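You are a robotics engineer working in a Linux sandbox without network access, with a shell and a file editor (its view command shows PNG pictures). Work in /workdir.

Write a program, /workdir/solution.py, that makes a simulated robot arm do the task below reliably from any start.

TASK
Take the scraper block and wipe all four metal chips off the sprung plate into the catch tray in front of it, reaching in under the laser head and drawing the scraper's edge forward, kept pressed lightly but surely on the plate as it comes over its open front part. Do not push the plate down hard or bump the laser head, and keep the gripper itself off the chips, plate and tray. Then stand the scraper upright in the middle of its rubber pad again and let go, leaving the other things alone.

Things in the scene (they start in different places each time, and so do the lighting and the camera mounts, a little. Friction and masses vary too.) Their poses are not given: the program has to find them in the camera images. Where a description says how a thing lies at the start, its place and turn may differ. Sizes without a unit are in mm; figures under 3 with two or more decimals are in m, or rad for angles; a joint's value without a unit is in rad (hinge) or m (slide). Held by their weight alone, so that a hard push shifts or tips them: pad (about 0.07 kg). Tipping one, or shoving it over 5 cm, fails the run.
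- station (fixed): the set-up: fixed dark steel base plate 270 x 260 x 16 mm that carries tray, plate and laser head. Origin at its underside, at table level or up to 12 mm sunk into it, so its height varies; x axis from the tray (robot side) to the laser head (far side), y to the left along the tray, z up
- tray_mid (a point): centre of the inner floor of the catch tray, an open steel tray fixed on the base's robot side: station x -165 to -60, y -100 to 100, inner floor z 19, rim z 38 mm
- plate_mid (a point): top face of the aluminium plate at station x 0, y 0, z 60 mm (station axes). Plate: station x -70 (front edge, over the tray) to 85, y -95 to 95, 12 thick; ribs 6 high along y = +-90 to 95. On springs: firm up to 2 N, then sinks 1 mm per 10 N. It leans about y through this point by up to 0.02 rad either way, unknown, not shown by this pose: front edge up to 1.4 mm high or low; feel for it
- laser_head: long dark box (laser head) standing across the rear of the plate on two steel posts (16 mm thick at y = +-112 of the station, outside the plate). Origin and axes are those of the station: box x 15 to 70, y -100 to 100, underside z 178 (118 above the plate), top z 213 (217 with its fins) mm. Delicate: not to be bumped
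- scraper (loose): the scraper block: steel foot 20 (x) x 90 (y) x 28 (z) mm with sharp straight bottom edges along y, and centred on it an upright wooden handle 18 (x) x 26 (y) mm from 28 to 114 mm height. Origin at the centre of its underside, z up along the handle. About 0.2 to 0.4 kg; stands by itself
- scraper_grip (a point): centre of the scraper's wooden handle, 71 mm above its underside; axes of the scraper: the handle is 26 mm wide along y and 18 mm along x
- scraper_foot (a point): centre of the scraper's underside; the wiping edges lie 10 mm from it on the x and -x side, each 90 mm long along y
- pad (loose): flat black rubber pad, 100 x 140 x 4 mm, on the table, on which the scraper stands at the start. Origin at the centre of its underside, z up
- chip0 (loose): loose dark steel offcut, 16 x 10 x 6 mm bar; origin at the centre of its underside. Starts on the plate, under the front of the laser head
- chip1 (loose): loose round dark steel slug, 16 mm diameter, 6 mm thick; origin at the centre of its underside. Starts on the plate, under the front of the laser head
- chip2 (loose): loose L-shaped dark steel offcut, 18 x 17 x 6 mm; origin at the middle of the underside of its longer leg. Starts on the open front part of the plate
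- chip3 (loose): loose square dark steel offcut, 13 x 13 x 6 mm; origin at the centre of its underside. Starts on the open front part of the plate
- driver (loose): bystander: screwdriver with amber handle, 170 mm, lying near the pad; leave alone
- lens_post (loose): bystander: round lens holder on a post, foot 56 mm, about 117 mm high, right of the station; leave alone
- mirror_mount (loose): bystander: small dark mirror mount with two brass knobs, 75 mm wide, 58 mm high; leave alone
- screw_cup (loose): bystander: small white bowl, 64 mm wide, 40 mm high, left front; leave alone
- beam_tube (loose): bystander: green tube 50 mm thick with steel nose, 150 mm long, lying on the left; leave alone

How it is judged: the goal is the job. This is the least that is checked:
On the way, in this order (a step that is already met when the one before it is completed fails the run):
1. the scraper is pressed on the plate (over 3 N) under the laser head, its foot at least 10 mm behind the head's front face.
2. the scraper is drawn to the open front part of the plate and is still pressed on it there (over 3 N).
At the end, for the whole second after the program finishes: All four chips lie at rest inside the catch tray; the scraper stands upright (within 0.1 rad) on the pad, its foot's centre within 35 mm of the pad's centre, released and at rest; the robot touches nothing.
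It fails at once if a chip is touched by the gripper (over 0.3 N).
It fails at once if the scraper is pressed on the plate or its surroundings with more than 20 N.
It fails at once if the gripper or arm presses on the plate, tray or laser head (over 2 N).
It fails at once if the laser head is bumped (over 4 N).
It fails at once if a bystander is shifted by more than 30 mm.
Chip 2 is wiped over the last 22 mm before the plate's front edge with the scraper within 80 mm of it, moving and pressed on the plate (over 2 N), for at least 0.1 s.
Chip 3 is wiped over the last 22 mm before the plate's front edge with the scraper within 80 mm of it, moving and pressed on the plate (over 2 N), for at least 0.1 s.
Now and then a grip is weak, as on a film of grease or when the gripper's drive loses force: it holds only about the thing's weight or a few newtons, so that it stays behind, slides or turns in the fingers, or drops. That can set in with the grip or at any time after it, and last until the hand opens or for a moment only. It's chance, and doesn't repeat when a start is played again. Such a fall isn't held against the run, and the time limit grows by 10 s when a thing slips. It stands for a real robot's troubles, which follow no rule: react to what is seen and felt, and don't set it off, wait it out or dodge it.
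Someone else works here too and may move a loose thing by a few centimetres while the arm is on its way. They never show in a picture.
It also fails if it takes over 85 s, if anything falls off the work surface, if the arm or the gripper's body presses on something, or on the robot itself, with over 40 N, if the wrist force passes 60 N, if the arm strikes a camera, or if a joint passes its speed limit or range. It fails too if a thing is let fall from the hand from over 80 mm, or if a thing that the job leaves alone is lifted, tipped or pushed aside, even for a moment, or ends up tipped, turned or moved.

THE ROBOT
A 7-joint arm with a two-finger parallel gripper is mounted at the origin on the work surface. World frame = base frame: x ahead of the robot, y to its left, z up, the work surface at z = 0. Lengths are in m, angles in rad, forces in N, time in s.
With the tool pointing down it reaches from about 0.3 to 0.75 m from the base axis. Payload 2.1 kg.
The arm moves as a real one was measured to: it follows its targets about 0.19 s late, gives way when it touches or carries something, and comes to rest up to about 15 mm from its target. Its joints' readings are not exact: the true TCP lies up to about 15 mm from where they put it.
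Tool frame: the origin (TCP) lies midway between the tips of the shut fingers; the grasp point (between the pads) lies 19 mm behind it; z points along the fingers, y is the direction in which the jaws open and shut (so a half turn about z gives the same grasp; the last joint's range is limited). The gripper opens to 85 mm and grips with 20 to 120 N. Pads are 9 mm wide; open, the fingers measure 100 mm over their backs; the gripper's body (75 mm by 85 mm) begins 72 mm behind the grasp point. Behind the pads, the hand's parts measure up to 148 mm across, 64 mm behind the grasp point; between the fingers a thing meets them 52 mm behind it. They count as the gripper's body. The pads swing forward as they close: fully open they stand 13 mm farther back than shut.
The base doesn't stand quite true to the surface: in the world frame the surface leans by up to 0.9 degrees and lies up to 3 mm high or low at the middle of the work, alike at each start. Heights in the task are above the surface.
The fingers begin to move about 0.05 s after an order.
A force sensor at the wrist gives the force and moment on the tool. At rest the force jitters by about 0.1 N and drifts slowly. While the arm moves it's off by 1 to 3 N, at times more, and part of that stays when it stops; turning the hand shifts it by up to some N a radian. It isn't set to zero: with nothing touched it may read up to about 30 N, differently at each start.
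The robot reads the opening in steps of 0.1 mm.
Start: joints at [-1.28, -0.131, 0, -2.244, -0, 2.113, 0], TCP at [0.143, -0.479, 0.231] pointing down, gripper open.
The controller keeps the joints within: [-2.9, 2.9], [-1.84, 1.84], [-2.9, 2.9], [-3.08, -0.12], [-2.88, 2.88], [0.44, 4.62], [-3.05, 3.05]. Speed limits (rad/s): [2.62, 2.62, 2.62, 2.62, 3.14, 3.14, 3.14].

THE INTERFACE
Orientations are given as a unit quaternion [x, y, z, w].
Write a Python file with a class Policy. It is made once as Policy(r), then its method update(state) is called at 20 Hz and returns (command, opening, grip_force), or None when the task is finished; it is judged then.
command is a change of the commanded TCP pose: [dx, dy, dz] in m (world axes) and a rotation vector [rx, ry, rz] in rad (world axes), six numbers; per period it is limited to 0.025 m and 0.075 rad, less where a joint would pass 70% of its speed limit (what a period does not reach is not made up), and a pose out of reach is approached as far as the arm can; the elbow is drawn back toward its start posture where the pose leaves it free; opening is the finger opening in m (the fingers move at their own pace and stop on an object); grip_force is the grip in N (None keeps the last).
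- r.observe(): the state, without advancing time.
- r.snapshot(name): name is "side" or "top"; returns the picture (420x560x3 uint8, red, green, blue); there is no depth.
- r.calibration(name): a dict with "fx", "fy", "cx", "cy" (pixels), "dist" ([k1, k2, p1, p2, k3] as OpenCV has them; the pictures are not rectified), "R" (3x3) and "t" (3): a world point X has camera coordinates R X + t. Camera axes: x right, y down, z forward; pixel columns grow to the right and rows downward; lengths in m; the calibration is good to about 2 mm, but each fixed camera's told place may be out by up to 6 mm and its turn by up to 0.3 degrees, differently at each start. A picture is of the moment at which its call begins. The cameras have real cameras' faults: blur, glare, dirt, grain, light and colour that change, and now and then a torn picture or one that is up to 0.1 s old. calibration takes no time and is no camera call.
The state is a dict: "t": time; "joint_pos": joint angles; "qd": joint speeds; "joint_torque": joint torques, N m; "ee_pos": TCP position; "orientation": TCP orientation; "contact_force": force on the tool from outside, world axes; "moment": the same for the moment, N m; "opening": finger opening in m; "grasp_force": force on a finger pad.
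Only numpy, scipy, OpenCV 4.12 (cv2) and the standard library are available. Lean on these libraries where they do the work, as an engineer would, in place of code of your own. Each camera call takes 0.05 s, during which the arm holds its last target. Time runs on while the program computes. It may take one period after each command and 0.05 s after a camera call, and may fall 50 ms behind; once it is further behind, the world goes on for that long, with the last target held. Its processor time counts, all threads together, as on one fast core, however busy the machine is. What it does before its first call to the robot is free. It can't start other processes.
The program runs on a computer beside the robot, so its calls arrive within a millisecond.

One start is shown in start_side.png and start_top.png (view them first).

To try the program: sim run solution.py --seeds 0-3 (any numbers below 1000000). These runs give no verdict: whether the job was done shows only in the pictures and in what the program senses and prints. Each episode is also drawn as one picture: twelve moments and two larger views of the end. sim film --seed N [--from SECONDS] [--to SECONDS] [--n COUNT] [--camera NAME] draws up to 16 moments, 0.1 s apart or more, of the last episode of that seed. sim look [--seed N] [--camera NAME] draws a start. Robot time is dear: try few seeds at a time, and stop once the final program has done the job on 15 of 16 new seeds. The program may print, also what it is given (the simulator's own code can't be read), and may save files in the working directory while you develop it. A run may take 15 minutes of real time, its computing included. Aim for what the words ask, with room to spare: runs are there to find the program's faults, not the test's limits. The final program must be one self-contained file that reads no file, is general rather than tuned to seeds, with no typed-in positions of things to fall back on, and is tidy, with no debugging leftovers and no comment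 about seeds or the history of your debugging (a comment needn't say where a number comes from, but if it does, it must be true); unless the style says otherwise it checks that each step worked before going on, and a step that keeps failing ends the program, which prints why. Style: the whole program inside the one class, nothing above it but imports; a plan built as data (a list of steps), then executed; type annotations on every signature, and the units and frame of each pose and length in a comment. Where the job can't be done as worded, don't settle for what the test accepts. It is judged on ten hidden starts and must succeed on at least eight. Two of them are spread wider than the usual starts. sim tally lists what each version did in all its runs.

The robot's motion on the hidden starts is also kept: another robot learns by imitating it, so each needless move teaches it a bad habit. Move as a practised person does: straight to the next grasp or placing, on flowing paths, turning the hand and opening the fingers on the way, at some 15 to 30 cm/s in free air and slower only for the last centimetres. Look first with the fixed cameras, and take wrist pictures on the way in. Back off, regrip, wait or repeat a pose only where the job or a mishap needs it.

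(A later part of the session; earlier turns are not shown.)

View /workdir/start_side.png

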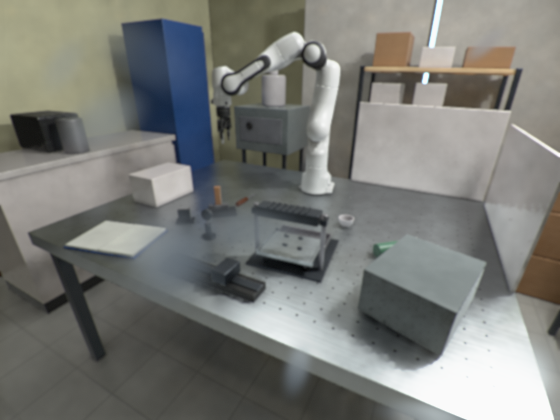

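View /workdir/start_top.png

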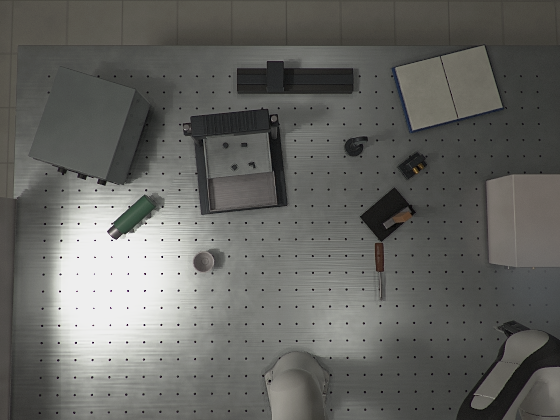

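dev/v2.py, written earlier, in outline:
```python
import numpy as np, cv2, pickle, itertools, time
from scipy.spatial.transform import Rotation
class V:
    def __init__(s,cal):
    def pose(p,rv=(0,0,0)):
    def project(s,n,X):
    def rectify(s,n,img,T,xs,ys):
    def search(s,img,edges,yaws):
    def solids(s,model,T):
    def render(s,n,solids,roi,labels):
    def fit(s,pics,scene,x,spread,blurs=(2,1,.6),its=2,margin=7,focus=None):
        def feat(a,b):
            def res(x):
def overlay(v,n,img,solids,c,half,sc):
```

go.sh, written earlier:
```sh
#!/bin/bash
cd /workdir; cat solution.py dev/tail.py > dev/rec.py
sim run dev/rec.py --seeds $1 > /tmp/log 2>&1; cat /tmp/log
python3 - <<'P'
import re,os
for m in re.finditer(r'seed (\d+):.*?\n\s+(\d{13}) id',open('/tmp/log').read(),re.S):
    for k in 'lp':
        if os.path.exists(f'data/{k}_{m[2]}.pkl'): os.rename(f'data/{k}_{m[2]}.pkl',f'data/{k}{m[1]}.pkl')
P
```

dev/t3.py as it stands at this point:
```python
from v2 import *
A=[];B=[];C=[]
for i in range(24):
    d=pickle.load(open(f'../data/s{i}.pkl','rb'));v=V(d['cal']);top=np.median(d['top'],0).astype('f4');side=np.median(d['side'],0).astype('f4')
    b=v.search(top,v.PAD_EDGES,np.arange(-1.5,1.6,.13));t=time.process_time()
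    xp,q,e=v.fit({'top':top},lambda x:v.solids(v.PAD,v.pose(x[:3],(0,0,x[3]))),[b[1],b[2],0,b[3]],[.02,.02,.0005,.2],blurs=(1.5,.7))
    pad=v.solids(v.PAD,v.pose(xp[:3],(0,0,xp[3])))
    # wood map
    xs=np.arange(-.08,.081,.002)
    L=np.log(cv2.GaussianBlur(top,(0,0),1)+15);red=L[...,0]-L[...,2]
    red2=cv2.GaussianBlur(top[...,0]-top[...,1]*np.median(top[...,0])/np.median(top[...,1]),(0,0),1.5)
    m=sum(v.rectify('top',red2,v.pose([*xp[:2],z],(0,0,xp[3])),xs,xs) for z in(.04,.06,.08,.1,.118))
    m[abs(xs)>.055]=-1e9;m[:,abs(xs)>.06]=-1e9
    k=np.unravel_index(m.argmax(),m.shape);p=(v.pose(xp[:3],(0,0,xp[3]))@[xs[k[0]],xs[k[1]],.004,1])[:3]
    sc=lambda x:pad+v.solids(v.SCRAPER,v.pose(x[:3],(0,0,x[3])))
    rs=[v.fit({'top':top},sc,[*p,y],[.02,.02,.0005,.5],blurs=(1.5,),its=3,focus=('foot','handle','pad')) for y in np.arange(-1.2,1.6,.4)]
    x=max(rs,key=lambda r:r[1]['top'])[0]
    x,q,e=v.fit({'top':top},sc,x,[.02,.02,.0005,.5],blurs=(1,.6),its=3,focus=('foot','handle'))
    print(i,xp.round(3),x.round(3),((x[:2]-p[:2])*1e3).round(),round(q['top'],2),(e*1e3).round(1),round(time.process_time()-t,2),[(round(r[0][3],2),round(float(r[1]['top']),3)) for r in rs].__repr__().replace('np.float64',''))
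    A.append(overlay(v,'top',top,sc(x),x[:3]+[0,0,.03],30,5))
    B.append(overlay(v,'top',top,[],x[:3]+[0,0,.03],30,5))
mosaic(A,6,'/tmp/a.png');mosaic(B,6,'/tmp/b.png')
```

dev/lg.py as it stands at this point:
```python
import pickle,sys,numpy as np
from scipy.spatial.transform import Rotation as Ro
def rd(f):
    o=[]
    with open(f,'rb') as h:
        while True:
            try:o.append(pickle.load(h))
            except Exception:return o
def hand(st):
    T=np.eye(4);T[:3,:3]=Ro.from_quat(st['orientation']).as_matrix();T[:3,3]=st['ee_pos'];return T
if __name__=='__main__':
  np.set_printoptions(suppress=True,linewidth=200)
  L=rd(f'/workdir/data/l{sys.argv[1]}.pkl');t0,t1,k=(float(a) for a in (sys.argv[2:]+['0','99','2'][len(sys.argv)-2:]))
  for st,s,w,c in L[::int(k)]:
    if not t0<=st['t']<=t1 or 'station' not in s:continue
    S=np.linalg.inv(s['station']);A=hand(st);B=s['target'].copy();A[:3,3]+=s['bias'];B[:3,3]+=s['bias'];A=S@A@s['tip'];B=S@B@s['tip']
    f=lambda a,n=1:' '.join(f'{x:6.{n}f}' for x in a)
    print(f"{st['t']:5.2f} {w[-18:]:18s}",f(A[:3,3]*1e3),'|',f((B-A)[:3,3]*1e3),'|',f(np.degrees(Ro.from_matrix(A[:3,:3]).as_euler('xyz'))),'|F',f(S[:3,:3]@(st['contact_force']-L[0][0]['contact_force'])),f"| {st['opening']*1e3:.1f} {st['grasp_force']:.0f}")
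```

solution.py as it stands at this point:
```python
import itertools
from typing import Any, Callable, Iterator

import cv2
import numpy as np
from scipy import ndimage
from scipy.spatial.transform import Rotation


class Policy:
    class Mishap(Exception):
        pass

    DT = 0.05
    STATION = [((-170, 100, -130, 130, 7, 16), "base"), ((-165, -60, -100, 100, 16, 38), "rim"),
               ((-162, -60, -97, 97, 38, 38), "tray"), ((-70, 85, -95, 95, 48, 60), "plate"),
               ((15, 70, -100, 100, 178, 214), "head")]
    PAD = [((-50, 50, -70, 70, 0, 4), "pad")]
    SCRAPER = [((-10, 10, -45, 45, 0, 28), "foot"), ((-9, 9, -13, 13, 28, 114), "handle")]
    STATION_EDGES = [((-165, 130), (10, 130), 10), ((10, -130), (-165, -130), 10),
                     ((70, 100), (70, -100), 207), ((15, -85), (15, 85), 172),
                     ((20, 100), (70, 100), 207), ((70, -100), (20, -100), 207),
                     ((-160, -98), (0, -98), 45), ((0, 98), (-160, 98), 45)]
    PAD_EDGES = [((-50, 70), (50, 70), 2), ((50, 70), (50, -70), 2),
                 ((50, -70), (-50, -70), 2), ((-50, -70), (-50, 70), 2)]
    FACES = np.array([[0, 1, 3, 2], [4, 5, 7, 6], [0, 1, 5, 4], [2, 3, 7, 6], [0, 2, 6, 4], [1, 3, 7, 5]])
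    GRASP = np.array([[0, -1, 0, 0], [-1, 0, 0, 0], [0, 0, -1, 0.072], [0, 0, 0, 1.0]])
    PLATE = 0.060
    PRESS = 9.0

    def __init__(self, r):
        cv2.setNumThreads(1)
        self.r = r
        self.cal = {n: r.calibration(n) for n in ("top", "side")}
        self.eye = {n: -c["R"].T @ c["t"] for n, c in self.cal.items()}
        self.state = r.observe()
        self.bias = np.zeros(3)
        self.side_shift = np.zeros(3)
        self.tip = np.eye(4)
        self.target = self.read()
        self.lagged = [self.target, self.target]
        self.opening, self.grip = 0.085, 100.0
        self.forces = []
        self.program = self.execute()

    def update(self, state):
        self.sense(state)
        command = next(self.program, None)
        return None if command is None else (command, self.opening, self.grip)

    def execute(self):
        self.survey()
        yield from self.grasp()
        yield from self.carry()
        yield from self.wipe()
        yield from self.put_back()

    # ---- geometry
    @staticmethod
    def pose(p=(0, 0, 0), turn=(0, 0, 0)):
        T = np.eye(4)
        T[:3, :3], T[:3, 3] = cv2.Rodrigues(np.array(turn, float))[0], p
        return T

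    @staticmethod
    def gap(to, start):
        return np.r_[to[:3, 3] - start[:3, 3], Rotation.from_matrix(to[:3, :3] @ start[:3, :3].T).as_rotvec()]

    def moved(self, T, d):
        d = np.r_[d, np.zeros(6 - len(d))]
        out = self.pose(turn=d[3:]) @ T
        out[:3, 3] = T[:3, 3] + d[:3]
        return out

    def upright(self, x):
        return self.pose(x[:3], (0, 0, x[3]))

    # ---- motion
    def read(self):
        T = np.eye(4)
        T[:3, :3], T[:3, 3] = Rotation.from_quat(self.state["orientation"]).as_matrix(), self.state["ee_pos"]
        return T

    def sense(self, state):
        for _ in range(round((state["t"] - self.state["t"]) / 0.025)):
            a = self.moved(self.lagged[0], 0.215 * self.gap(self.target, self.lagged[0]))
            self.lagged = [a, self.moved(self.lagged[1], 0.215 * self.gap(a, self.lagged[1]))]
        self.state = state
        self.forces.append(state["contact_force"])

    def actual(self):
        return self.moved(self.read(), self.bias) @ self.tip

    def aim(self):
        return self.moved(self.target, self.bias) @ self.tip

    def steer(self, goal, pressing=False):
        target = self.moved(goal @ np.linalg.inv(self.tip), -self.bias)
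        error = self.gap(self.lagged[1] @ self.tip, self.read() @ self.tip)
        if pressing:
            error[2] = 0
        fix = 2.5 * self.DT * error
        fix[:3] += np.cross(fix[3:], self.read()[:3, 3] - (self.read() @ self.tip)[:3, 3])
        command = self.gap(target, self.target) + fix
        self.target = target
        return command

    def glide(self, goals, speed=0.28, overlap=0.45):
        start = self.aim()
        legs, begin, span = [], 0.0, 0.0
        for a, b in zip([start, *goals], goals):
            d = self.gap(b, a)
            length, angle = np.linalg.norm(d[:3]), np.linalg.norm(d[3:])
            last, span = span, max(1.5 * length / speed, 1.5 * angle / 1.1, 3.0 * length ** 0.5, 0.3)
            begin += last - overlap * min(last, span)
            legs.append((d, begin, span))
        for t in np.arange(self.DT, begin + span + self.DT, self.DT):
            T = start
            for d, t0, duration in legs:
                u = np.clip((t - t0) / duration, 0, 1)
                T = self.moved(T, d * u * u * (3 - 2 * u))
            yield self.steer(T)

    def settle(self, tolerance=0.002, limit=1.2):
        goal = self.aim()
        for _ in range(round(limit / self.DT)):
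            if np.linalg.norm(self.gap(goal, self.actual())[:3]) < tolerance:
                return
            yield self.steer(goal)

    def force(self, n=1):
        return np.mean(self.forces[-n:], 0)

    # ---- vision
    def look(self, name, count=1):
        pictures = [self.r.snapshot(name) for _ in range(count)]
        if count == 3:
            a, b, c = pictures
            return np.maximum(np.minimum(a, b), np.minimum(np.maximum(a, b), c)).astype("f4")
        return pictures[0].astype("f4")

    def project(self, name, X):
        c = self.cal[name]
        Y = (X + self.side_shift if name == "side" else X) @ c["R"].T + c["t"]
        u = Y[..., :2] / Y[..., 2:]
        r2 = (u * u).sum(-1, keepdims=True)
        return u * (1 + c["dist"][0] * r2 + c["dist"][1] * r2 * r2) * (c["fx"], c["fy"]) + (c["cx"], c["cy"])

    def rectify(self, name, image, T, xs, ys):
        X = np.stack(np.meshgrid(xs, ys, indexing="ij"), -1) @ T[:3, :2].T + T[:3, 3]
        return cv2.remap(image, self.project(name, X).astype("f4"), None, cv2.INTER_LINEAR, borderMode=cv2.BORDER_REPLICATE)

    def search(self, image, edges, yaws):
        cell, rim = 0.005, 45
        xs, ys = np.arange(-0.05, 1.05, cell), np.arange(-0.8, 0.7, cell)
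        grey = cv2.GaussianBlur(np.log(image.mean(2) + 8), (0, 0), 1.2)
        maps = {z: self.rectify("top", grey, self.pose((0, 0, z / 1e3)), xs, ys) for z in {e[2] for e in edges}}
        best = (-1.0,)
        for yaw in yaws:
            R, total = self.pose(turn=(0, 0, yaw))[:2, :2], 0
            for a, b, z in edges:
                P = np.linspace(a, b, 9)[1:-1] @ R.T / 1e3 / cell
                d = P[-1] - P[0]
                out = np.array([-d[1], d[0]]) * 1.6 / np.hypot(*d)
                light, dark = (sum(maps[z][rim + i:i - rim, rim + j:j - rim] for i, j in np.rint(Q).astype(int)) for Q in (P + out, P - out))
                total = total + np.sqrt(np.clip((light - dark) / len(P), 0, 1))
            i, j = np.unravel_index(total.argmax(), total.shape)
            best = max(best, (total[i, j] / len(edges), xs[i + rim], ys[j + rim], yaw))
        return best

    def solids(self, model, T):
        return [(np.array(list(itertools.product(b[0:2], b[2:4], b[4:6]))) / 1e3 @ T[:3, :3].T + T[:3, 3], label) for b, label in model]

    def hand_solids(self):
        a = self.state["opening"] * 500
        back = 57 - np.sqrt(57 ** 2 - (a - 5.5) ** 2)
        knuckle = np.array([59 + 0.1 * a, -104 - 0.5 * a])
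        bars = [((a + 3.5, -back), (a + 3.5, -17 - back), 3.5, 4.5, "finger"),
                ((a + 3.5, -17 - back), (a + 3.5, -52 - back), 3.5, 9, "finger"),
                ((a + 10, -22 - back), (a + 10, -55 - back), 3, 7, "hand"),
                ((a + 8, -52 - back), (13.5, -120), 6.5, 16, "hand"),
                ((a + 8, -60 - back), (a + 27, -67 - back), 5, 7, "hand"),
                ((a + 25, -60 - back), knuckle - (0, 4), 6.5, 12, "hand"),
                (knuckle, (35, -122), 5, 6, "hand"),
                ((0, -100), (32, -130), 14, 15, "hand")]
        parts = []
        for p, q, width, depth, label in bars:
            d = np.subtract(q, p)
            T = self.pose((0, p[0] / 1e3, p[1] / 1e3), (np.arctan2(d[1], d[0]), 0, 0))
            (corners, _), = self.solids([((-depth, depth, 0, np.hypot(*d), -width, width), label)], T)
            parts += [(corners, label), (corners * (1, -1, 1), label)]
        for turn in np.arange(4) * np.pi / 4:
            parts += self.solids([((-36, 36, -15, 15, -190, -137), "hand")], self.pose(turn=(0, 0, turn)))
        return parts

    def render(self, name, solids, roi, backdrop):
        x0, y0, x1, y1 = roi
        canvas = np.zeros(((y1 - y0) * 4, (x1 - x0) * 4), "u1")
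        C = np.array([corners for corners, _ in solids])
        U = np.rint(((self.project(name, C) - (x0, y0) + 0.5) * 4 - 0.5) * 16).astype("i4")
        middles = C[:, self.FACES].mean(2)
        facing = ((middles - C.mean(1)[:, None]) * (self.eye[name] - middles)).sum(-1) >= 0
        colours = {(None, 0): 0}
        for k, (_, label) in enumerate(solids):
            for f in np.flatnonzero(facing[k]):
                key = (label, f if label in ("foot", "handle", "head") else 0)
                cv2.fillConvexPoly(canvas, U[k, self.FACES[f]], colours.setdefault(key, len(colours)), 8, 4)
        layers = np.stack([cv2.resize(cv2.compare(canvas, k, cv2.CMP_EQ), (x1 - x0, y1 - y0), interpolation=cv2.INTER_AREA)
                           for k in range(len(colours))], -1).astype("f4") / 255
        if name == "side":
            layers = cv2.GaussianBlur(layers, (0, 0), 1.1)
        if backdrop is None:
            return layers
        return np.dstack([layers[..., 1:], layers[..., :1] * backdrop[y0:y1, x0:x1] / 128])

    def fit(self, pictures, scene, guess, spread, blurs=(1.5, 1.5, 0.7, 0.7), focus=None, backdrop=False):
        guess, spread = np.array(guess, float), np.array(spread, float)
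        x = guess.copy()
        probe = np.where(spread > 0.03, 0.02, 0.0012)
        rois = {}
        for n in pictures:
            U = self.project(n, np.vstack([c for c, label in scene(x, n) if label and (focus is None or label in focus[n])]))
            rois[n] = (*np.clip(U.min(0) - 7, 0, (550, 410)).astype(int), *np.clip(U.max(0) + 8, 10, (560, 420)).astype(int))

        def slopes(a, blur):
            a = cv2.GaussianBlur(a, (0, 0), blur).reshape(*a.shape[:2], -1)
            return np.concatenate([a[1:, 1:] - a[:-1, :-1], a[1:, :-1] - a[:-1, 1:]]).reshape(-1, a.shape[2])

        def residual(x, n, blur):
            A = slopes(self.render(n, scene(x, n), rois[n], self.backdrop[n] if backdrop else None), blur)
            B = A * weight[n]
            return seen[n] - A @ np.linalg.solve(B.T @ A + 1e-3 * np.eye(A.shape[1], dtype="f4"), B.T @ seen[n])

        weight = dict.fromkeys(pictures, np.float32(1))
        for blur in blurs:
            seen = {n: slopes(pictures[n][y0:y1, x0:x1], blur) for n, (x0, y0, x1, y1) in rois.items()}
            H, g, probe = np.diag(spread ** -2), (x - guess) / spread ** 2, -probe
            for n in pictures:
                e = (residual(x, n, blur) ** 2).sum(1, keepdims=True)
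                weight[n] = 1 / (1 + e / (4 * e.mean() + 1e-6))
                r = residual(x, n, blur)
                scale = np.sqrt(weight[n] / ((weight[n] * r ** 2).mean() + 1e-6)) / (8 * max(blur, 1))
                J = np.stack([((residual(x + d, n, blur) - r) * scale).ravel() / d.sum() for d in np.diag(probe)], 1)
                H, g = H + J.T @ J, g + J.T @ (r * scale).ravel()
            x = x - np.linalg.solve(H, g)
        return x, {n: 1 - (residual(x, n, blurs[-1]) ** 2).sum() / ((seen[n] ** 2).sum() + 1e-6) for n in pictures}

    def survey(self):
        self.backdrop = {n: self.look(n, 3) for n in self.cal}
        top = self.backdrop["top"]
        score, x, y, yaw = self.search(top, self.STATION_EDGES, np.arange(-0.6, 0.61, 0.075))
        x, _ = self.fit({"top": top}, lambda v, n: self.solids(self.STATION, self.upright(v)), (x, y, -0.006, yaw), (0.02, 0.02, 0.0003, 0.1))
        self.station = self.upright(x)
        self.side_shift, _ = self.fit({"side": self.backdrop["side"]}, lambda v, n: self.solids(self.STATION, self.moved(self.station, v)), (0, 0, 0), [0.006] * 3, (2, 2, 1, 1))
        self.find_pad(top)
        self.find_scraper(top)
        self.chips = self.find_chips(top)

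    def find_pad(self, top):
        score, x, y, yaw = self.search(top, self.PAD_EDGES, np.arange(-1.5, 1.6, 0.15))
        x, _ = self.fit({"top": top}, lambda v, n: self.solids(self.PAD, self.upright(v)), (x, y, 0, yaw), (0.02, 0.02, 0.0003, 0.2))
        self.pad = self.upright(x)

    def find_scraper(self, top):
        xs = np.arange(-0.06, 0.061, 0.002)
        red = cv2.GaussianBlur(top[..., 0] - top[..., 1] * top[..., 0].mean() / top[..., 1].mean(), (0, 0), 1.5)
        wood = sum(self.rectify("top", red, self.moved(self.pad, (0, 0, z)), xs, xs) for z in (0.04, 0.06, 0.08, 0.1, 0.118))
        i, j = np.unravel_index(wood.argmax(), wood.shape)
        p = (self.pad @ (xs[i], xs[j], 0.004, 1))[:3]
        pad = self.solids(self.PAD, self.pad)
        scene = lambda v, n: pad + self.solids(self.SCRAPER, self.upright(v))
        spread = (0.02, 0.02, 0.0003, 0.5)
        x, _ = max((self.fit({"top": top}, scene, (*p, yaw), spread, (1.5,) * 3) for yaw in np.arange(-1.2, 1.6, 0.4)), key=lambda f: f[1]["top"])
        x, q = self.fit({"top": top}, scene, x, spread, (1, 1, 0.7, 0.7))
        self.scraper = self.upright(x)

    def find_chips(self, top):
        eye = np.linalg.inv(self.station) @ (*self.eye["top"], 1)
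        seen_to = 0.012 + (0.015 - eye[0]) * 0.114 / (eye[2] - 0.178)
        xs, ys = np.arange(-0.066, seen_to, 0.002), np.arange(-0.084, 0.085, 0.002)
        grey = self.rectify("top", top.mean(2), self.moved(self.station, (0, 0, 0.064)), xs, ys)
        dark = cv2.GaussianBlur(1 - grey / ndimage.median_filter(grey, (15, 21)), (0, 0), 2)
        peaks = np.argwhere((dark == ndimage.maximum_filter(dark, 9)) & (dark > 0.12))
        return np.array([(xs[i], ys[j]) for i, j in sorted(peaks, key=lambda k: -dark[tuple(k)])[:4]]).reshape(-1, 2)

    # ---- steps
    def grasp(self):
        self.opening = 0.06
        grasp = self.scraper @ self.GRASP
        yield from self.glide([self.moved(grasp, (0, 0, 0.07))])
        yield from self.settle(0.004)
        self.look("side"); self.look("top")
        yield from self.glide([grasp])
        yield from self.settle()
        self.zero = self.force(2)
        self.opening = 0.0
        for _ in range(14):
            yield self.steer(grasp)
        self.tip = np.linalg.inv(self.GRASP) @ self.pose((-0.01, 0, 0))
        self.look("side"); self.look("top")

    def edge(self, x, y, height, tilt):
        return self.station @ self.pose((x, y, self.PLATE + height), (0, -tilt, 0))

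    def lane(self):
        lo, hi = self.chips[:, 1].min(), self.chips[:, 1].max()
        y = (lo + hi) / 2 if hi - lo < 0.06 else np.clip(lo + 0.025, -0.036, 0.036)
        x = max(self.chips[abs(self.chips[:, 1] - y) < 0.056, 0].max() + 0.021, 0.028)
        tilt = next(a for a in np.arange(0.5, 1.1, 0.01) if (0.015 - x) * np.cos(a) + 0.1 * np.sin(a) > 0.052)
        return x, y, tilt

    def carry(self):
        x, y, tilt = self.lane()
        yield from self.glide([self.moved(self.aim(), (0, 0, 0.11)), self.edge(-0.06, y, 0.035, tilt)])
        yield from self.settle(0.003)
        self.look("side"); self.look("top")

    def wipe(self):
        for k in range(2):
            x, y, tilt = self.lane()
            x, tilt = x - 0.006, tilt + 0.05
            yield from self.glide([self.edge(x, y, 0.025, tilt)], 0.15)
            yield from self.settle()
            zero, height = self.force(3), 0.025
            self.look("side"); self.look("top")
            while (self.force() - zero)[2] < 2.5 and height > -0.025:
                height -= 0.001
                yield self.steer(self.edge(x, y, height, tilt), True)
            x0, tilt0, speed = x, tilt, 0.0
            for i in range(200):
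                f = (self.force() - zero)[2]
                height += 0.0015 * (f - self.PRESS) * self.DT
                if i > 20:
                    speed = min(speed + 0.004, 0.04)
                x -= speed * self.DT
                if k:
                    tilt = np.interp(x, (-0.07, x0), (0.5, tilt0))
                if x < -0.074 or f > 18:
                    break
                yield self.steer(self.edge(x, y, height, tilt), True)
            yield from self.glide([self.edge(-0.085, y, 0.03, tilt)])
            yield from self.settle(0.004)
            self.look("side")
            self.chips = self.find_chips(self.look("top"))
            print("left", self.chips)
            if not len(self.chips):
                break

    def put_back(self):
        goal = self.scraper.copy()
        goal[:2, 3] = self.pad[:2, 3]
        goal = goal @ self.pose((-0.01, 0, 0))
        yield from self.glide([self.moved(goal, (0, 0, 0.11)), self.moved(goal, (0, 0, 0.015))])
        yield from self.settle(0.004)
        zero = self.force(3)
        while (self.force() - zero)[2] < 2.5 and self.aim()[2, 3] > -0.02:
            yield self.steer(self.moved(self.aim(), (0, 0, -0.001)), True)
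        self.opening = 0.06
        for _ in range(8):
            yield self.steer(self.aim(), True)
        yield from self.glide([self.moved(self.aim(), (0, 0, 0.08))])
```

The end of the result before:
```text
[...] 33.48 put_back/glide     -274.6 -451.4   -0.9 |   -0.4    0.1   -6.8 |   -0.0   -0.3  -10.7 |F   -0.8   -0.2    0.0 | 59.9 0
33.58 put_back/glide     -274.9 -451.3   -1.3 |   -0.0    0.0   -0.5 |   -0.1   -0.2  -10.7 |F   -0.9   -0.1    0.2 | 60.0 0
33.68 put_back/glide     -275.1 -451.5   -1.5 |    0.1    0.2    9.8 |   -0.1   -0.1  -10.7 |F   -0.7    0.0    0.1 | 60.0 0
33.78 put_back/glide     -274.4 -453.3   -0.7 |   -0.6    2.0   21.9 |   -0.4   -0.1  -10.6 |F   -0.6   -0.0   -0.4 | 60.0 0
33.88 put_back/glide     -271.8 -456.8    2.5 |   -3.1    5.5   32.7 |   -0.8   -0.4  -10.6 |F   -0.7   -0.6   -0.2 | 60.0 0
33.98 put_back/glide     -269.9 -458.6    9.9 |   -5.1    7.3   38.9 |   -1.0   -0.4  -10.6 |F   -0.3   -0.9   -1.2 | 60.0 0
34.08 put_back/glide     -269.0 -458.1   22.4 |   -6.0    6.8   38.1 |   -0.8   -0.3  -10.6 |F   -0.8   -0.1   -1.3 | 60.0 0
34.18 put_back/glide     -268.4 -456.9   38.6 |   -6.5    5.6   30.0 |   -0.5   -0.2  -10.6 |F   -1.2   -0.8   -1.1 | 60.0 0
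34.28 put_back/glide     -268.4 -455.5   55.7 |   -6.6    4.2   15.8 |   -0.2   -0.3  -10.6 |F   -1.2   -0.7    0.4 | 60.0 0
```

```bash
cd /workdir; python3 dev/lg.py 1 12.3 19 3; cat > dev/pv.py <<'E'
import sys,cv2;sys.path.insert(0,'/workdir')
from lg import *
from v2 import overlay,mosaic
from solution import Policy
def mk(cal,st,s):
    class R:
        calibration=lambda _,n:cal[n]
        observe=lambda _:st
    p=Policy(R());p.__dict__.update(s);return p
if __name__=='__main__':
  P=rd(f'/workdir/data/p{sys.argv[1]}.pkl');T={'top':[],'side':[]}
  for n,st,im,s,cal in P[6:]:
    p=mk(cal,st,s);H=p.moved(p.read(),p.bias)
    T[n].append(overlay(p,n,im,[],H[:3,3]+[0,0,.02*(n=='side')],45,5))
    cv2.circle(T[n][-1],(225,225),2,(0,255,0),-1)
  k=[int(a) for a in sys.argv[2:]]
  mosaic([T[n][i] for n in T for i in k],len(k),'/tmp/a.png')
E
cd dev; python3 pv.py 1 0 1 2 3
```

View /workdir/pics/film_26_1.png

View /tmp/a.png

```text
12.33 wipe                 28.8  -31.0   70.9 |    6.2    0.0   -9.9 |    0.2  -47.2   -0.0 |F   -0.8   -0.6   -2.6 | 16.3 69
12.48 wipe                 28.8  -30.8   67.8 |    6.2   -0.2   -9.8 |    0.2  -47.1    0.0 |F   -2.1   -0.0   -0.1 | 16.3 70
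12.63 wipe                 31.5  -30.4   67.9 |    3.5   -0.6  -12.4 |    0.3  -47.4   -0.0 |F   -1.8    0.1    0.3 | 16.3 70
12.78 wipe                 34.6  -30.5   67.9 |    0.4   -0.5  -13.7 |    0.2  -48.0   -0.1 |F   -2.3   -0.2    1.0 | 16.3 70
12.93 wipe                 37.0  -30.5   67.9 |   -2.0   -0.5  -14.9 |    0.2  -48.5   -0.1 |F   -1.7    0.1    1.6 | 16.3 70
13.08 wipe                 38.2  -30.4   67.8 |   -3.2   -0.6  -15.9 |    0.1  -48.7   -0.1 |F   -2.2    0.0    1.9 | 16.3 69
13.23 wipe                 38.4  -30.4   67.9 |   -3.4   -0.6  -17.0 |    0.1  -48.8   -0.1 |F   -2.1   -0.2    1.8 | 16.3 69
13.38 wipe                 38.6  -30.4   67.9 |   -3.6   -0.6  -18.1 |    0.1  -48.8   -0.1 |F   -2.2    0.0    1.9 | 16.3 69
13.53 wipe                 38.8  -30.3   67.8 |   -3.8   -0.7  -19.1 |    0.0  -48.8   -0.1 |F   -2.2   -0.0    2.1 | 16.3 69
13.68 wipe                 39.0  -30.4   67.8 |   -4.2   -0.6  -20.2 |   -0.0  -48.9   -0.0 |F   -2.0   -0.1    1.9 | 16.3 69
13.83 wipe                 39.1  -30.3   67.8 |   -6.1   -0.7  -21.3 |   -0.0  -48.9   -0.0 |F   -2.0   -0.1    1.8 | 16.3 69
13.98 wipe                 39.1  -30.3   67.8 |   -9.7   -0.7  -22.4 |   -0.1  -48.9   -0.0 |F   -0.8    0.2    1.6 | 16.3 69
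14.13 wipe                 38.3  -30.4   67.3 |  -14.3   -0.6  -22.9 |   -0.1  -48.8    0.1 |F   -0.4    0.1    3.0 | 16.3 69
14.28 wipe                 36.9  -30.4   66.9 |  -18.9   -0.6  -23.0 |   -0.2  -48.8    0.1 |F   -0.1   -0.0    4.4 | 16.3 69
14.43 wipe                 32.0  -30.2   66.7 |  -20.0   -0.8  -23.3 |   -0.2  -48.8    0.2 |F    0.1    0.3    4.2 | 16.3 69
14.58 wipe                 23.4  -29.9   66.3 |  -17.4   -1.1  -23.5 |   -0.2  -48.7    0.2 |F   -0.3    0.5    4.4 | 16.3 69
14.73 wipe                 13.4  -29.5   65.9 |  -13.4   -1.5  -23.5 |   -0.1  -48.5    0.3 |F   -0.5   -0.1    4.8 | 16.3 69
14.88 wipe                  3.9  -29.4   65.6 |   -9.9   -1.6  -23.6 |   -0.1  -48.3    0.3 |F    0.2   -0.2    5.4 | 16.3 69
15.03 wipe                 -4.2  -29.5   65.3 |   -7.8   -1.5  -23.7 |    0.0  -48.1    0.4 |F    0.1   -0.7    4.7 | 16.3 69
15.18 wipe                -10.8  -29.5   65.0 |   -7.2   -1.5  -24.0 |    0.1  -48.0    0.4 |F   -0.1   -0.2    4.2 | 16.3 69
15.33 wipe                -16.5  -29.5   64.9 |   -7.5   -1.5  -24.3 |    0.1  -48.1    0.4 |F    0.1   -0.3    4.5 | 16.3 69
15.48 wipe                -21.7  -29.6   64.7 |   -8.3   -1.4  -24.4 |    0.1  -48.1    0.3 |F    0.0   -0.4    5.2 | 16.3 69
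15.63 wipe                -27.1  -29.9   64.5 |   -8.9   -1.1  -24.6 |    0.1  -48.2    0.2 |F   -0.3   -0.3    4.8 | 16.3 69
15.78 wipe                -32.6  -30.1   64.3 |   -9.4   -0.9  -24.9 |    0.1  -48.2    0.0 |F    0.1    0.1    4.5 | 16.3 69
15.93 wipe                -38.4  -30.3   64.1 |   -9.6   -0.7  -25.1 |    0.1  -48.3   -0.1 |F    0.1    0.2    5.5 | 16.3 69
16.08 wipe                -44.4  -30.6   63.8 |   -9.6   -0.4  -25.1 |    0.1  -48.3   -0.1 |F   -0.3   -0.7    5.0 | 16.3 69
16.23 wipe                -50.6  -31.1   63.5 |   -9.4    0.1  -25.2 |    0.0  -48.2   -0.1 |F   -0.1    0.4    5.2 | 16.3 69
16.38 wipe                -61.9  -33.0   56.6 |   -4.1    2.0  -19.6 |   -0.2  -47.3    0.0 |F   -0.5    0.3   -2.3 | 16.3 68
16.53 wipe                -79.1  -36.6   43.6 |    7.1    5.6   -8.9 |   -0.7  -45.7    0.3 |F   -2.3   -0.1   -3.5 | 16.3 68
16.68 wipe/glide          -87.3  -37.1   38.3 |   12.7    6.1   -1.3 |   -0.5  -45.1   -0.1 |F   -1.4   -0.2   -2.4 | 16.3 68
16.83 wipe/glide          -87.2  -36.5   39.8 |   10.1    5.5    9.9 |   -0.2  -45.9   -0.5 |F   -1.2    0.2   -3.3 | 16.3 68
16.98 wipe/glide          -84.9  -35.4   43.3 |    4.5    4.4   23.5 |   -0.2  -46.7   -0.4 |F   -1.6   -0.4   -2.1 | 16.3 68
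17.13 wipe/glide          -82.7  -31.3   49.7 |   -0.8    0.3   32.6 |    0.2  -47.5   -0.6 |F   -1.5    0.5   -3.6 | 16.3 68
17.28 wipe/glide          -77.4  -28.5   67.5 |   -7.6   -2.5   22.4 |    0.4  -49.0   -0.7 |F   -0.8   -0.7   -3.7 | 16.3 68
17.43 wipe/settle         -73.5  -27.0   87.6 |  -11.5   -4.0    2.4 |    0.3  -50.0   -0.6 |F   -1.4   -0.1   -2.6 | 16.3 68
17.58 wipe/settle         -75.1  -26.5   97.5 |   -9.9   -4.5   -7.5 |    0.5  -49.8   -0.6 |F   -1.0    0.4   -2.4 | 16.3 68
17.73 wipe/settle         -80.1  -28.5   98.2 |   -4.9   -2.5   -8.2 |    0.6  -49.1   -0.5 |F   -0.9    0.5   -2.3 | 16.3 68
17.88 wipe/settle         -85.3  -30.5   94.6 |    0.3   -0.5   -4.6 |    0.3  -48.5   -0.2 |F   -0.7    0.1   -2.2 | 16.3 68
18.13 wipe/glide          -88.9  -32.0   90.7 |    8.5    1.1   -0.9 |    0.1  -47.9   -0.0 |F   -1.2   -0.1   -2.7 | 16.3 68
18.28 wipe/glide          -88.9  -32.2   90.6 |   20.8    1.4   -1.2 |    0.1  -47.9   -0.0 |F   -1.1    0.1   -2.4 | 16.3 68
18.43 wipe/glide          -85.6  -33.3   92.0 |   35.4    2.8   -3.3 |    0.1  -48.1   -0.1 |F   -2.0   -0.3   -2.5 | 16.3 68
18.58 wipe/glide          -71.7  -32.1   94.9 |   42.6    2.0   -7.0 |   -0.2  -48.8    0.6 |F   -2.5    0.1   -2.7 | 16.3 68
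18.73 wipe/glide          -49.3  -30.1   95.6 |   42.7    0.3   -8.4 |   -0.1  -49.7    0.7 |F   -2.2   -1.1   -1.8 | 16.3 68
18.88 wipe/glide          -23.4  -29.1   92.2 |   38.2   -0.4   -5.9 |   -0.0  -50.5    0.5 |F   -1.5   -0.4   -1.4 | 16.3 68
```

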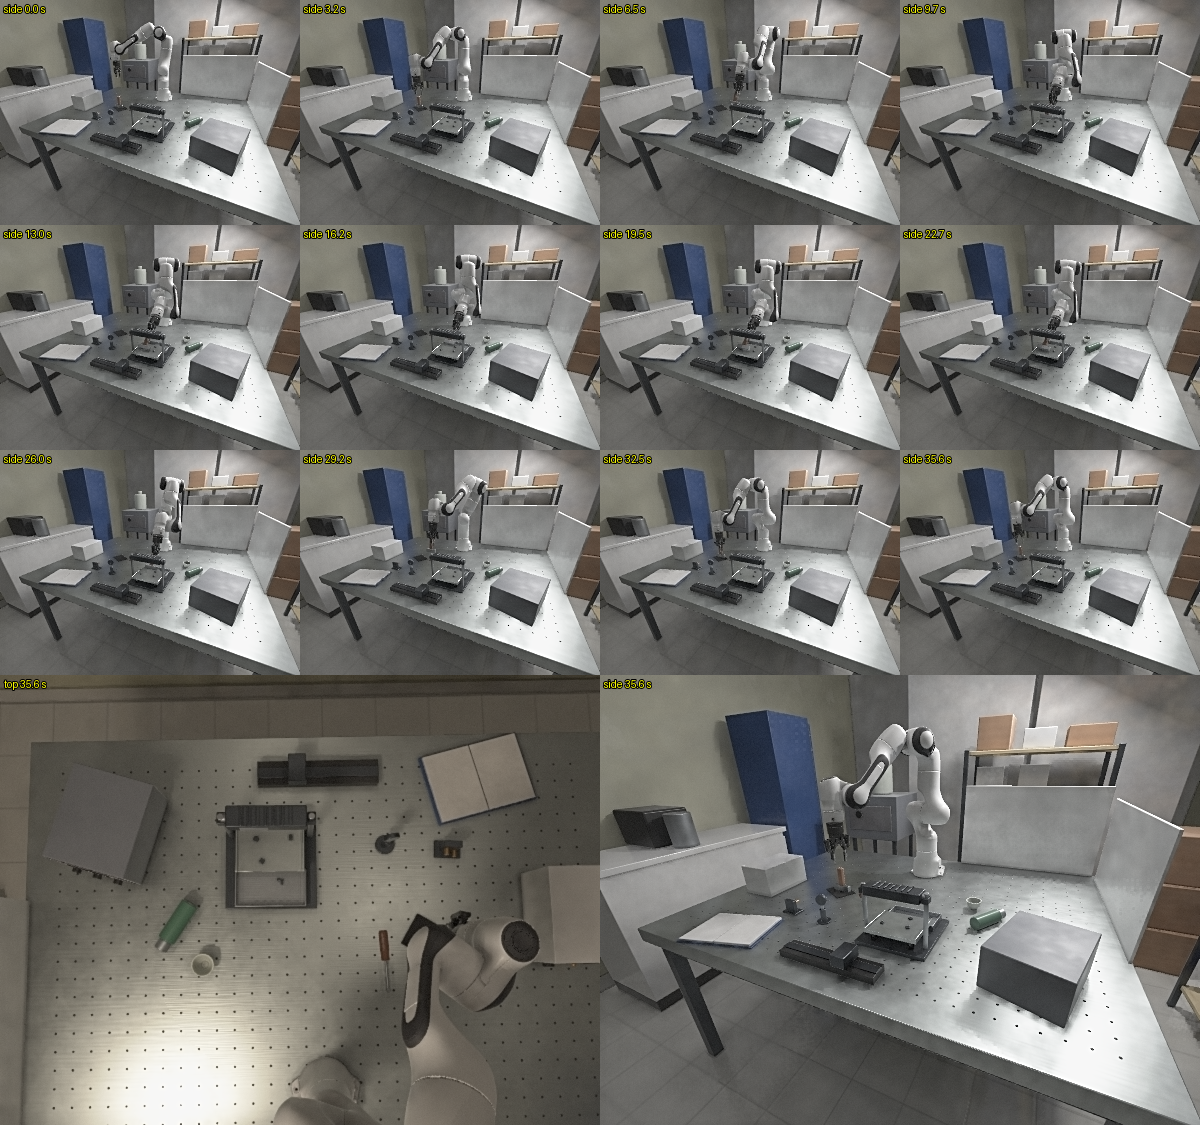

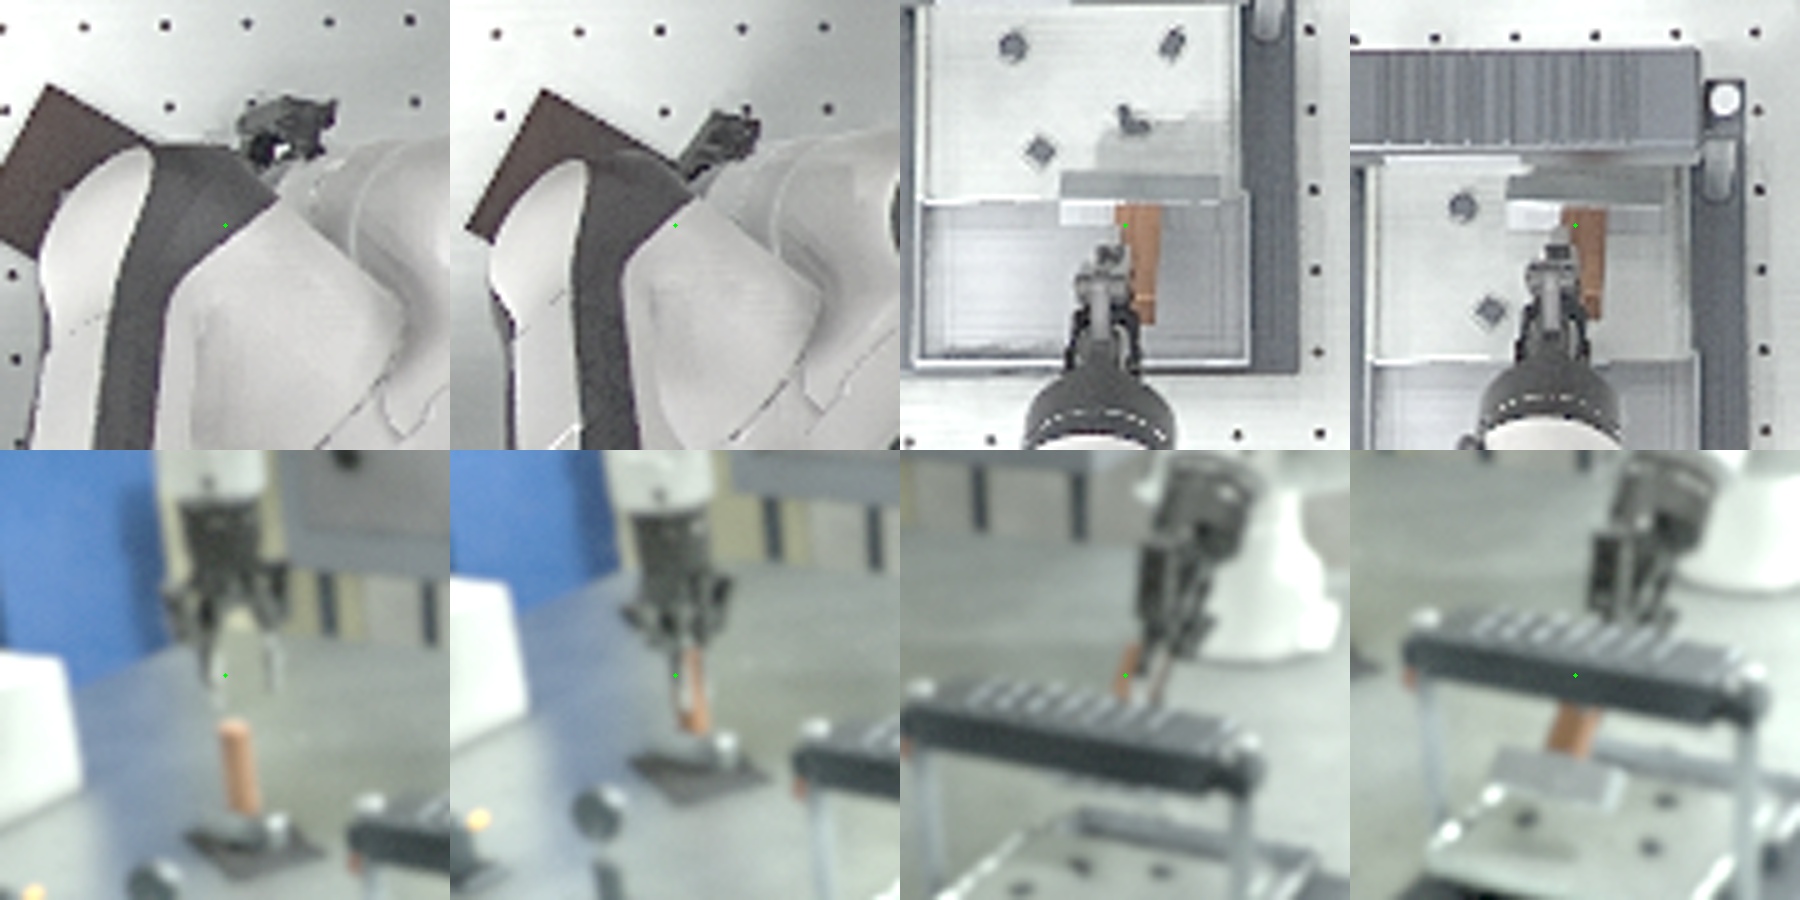

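```bash
cd /workdir; python3 - <<'E'
s=open('solution.py').read()
s=s.replace('''        fix = 2.5 * self.DT * error
''','''        change, self.error = error - self.error, error
        if pressing:
            change[2] = 0
        fix = self.KI * self.DT * error + self.KP * change
''').replace("        self.forces = []\n","        self.forces = []\n        self.error = np.zeros(6)\n").replace("    PRESS = 9.0\n","    PRESS = 9.0\n    KP, KI = 1.0, 2.5\n")
open('solution.py','w').write(s)
t='''
_B=Policy
class Policy(_B):
    def execute(s):
        s.station=s.pose((.58,-.1,.2));s.tip=np.linalg.inv(s.GRASP)@s.pose((-.01,0,0))
        yield from s.glide([s.edge(-.06,0,.03,.8)])
        for s.KP,s.KI in((1,2),(1.5,4),(2.2,4),(3,6)):
            for g in ([s.edge(.04,0,.02,.8)],[s.edge(.04,0,0,.8)],[s.edge(-.06,0,.03,.8)]):
                yield from s.glide(g,.15)
                for _ in range(14): yield s.steer(s.aim())
'''
open('dev/rec.py','w').write(s+t+open('dev/tail.py').read())
E
sed 's/cat solution.py dev\/tail.py > dev\/rec.py//' dev/go.sh > dev/go2.sh; cp data/l1.pkl data/l1a.pkl; cp data/p1.pkl data/p1a.pkl; bash dev/go2.sh 1
cat > dev/pl.py <<'E'
import cv2
from lg import *
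def plot(t,Ys,f,W=1800,H=230):
    rows=[]
    for name,Y in Ys:
        Y=np.array(Y,float).reshape(len(t),-1);im=np.full((H,W,3),255,'u1');lo,hi=Y.min(),Y.max()+1e-6
        X=(t-t[0])/(t[-1]-t[0])*(W-60)+55;st=10**np.floor(np.log10((hi-lo)/2));st*=5 if (hi-lo)/st>12 else 1
        yy=lambda y:H-10-(y-lo)/(hi-lo)*(H-20)
        for g in np.arange(np.ceil(lo/st)*st,hi,st): cv2.line(im,(55,int(yy(g))),(W,int(yy(g))),(215,)*3);cv2.putText(im,f'{g:.4g}',(0,int(yy(g))+4),0,.4,(0,0,0))
        for g in range(int(t[0])+1,int(t[-1])+1): x=int(np.interp(g,t,X));cv2.line(im,(x,0),(x,H),(225,)*3);cv2.putText(im,str(g),(x,H-2),0,.35,(0,0,0))
        for y,c in zip(Y.T,[(0,0,255),(0,160,0),(255,0,0),(0,0,0)]): cv2.polylines(im,[np.c_[X,yy(y)].astype('i4')],False,c,1,16)
        cv2.putText(im,name,(60,14),0,.5,(0,0,0));rows.append(im)
    cv2.imwrite(f,np.vstack(rows))
if __name__=='__main__':
  L=[l for l in rd(f'/workdir/data/l{sys.argv[1]}.pkl') if 'station' in l[1] and float(sys.argv[2])<=l[0]['t']<=float(sys.argv[3])];A=[];B=[]
  for st,s,w,c in L:
    S=np.linalg.inv(s['station']);a=hand(st);b=s['target'].copy();a[:3,3]+=s['bias'];b[:3,3]+=s['bias'];A.append((S@a@s['tip'])[:3,3]*1e3);B.append((S@b@s['tip'])[:3,3]*1e3)
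  A=np.array(A);B=np.array(B);t=np.array([l[0]['t'] for l in L])
  plot(t,[('xyz'[i],np.c_[A[:,i],B[:,i]]) for i in range(3)]+[('F',[l[0]['contact_force']-L[0][0]['contact_force'] for l in L]),('open,grip',[(l[0]['opening']*1e3,l[0]['grasp_force']) for l in L])],'/tmp/b.png')
E
cd dev; python3 pl.py 1 3.5 99
```

View /tmp/b.png

```text
seed 1: ran (22.9 s)
  peaks (forces smoothed over 0.04 s; joint_speed as a share of its limit): {'wrist_N': 6.18, 'joint_speed': 0.57}
  printed:
    1799220852935 id
seed 1 drawn, picture: /workdir/pics/film_27_1.png
1 run
```

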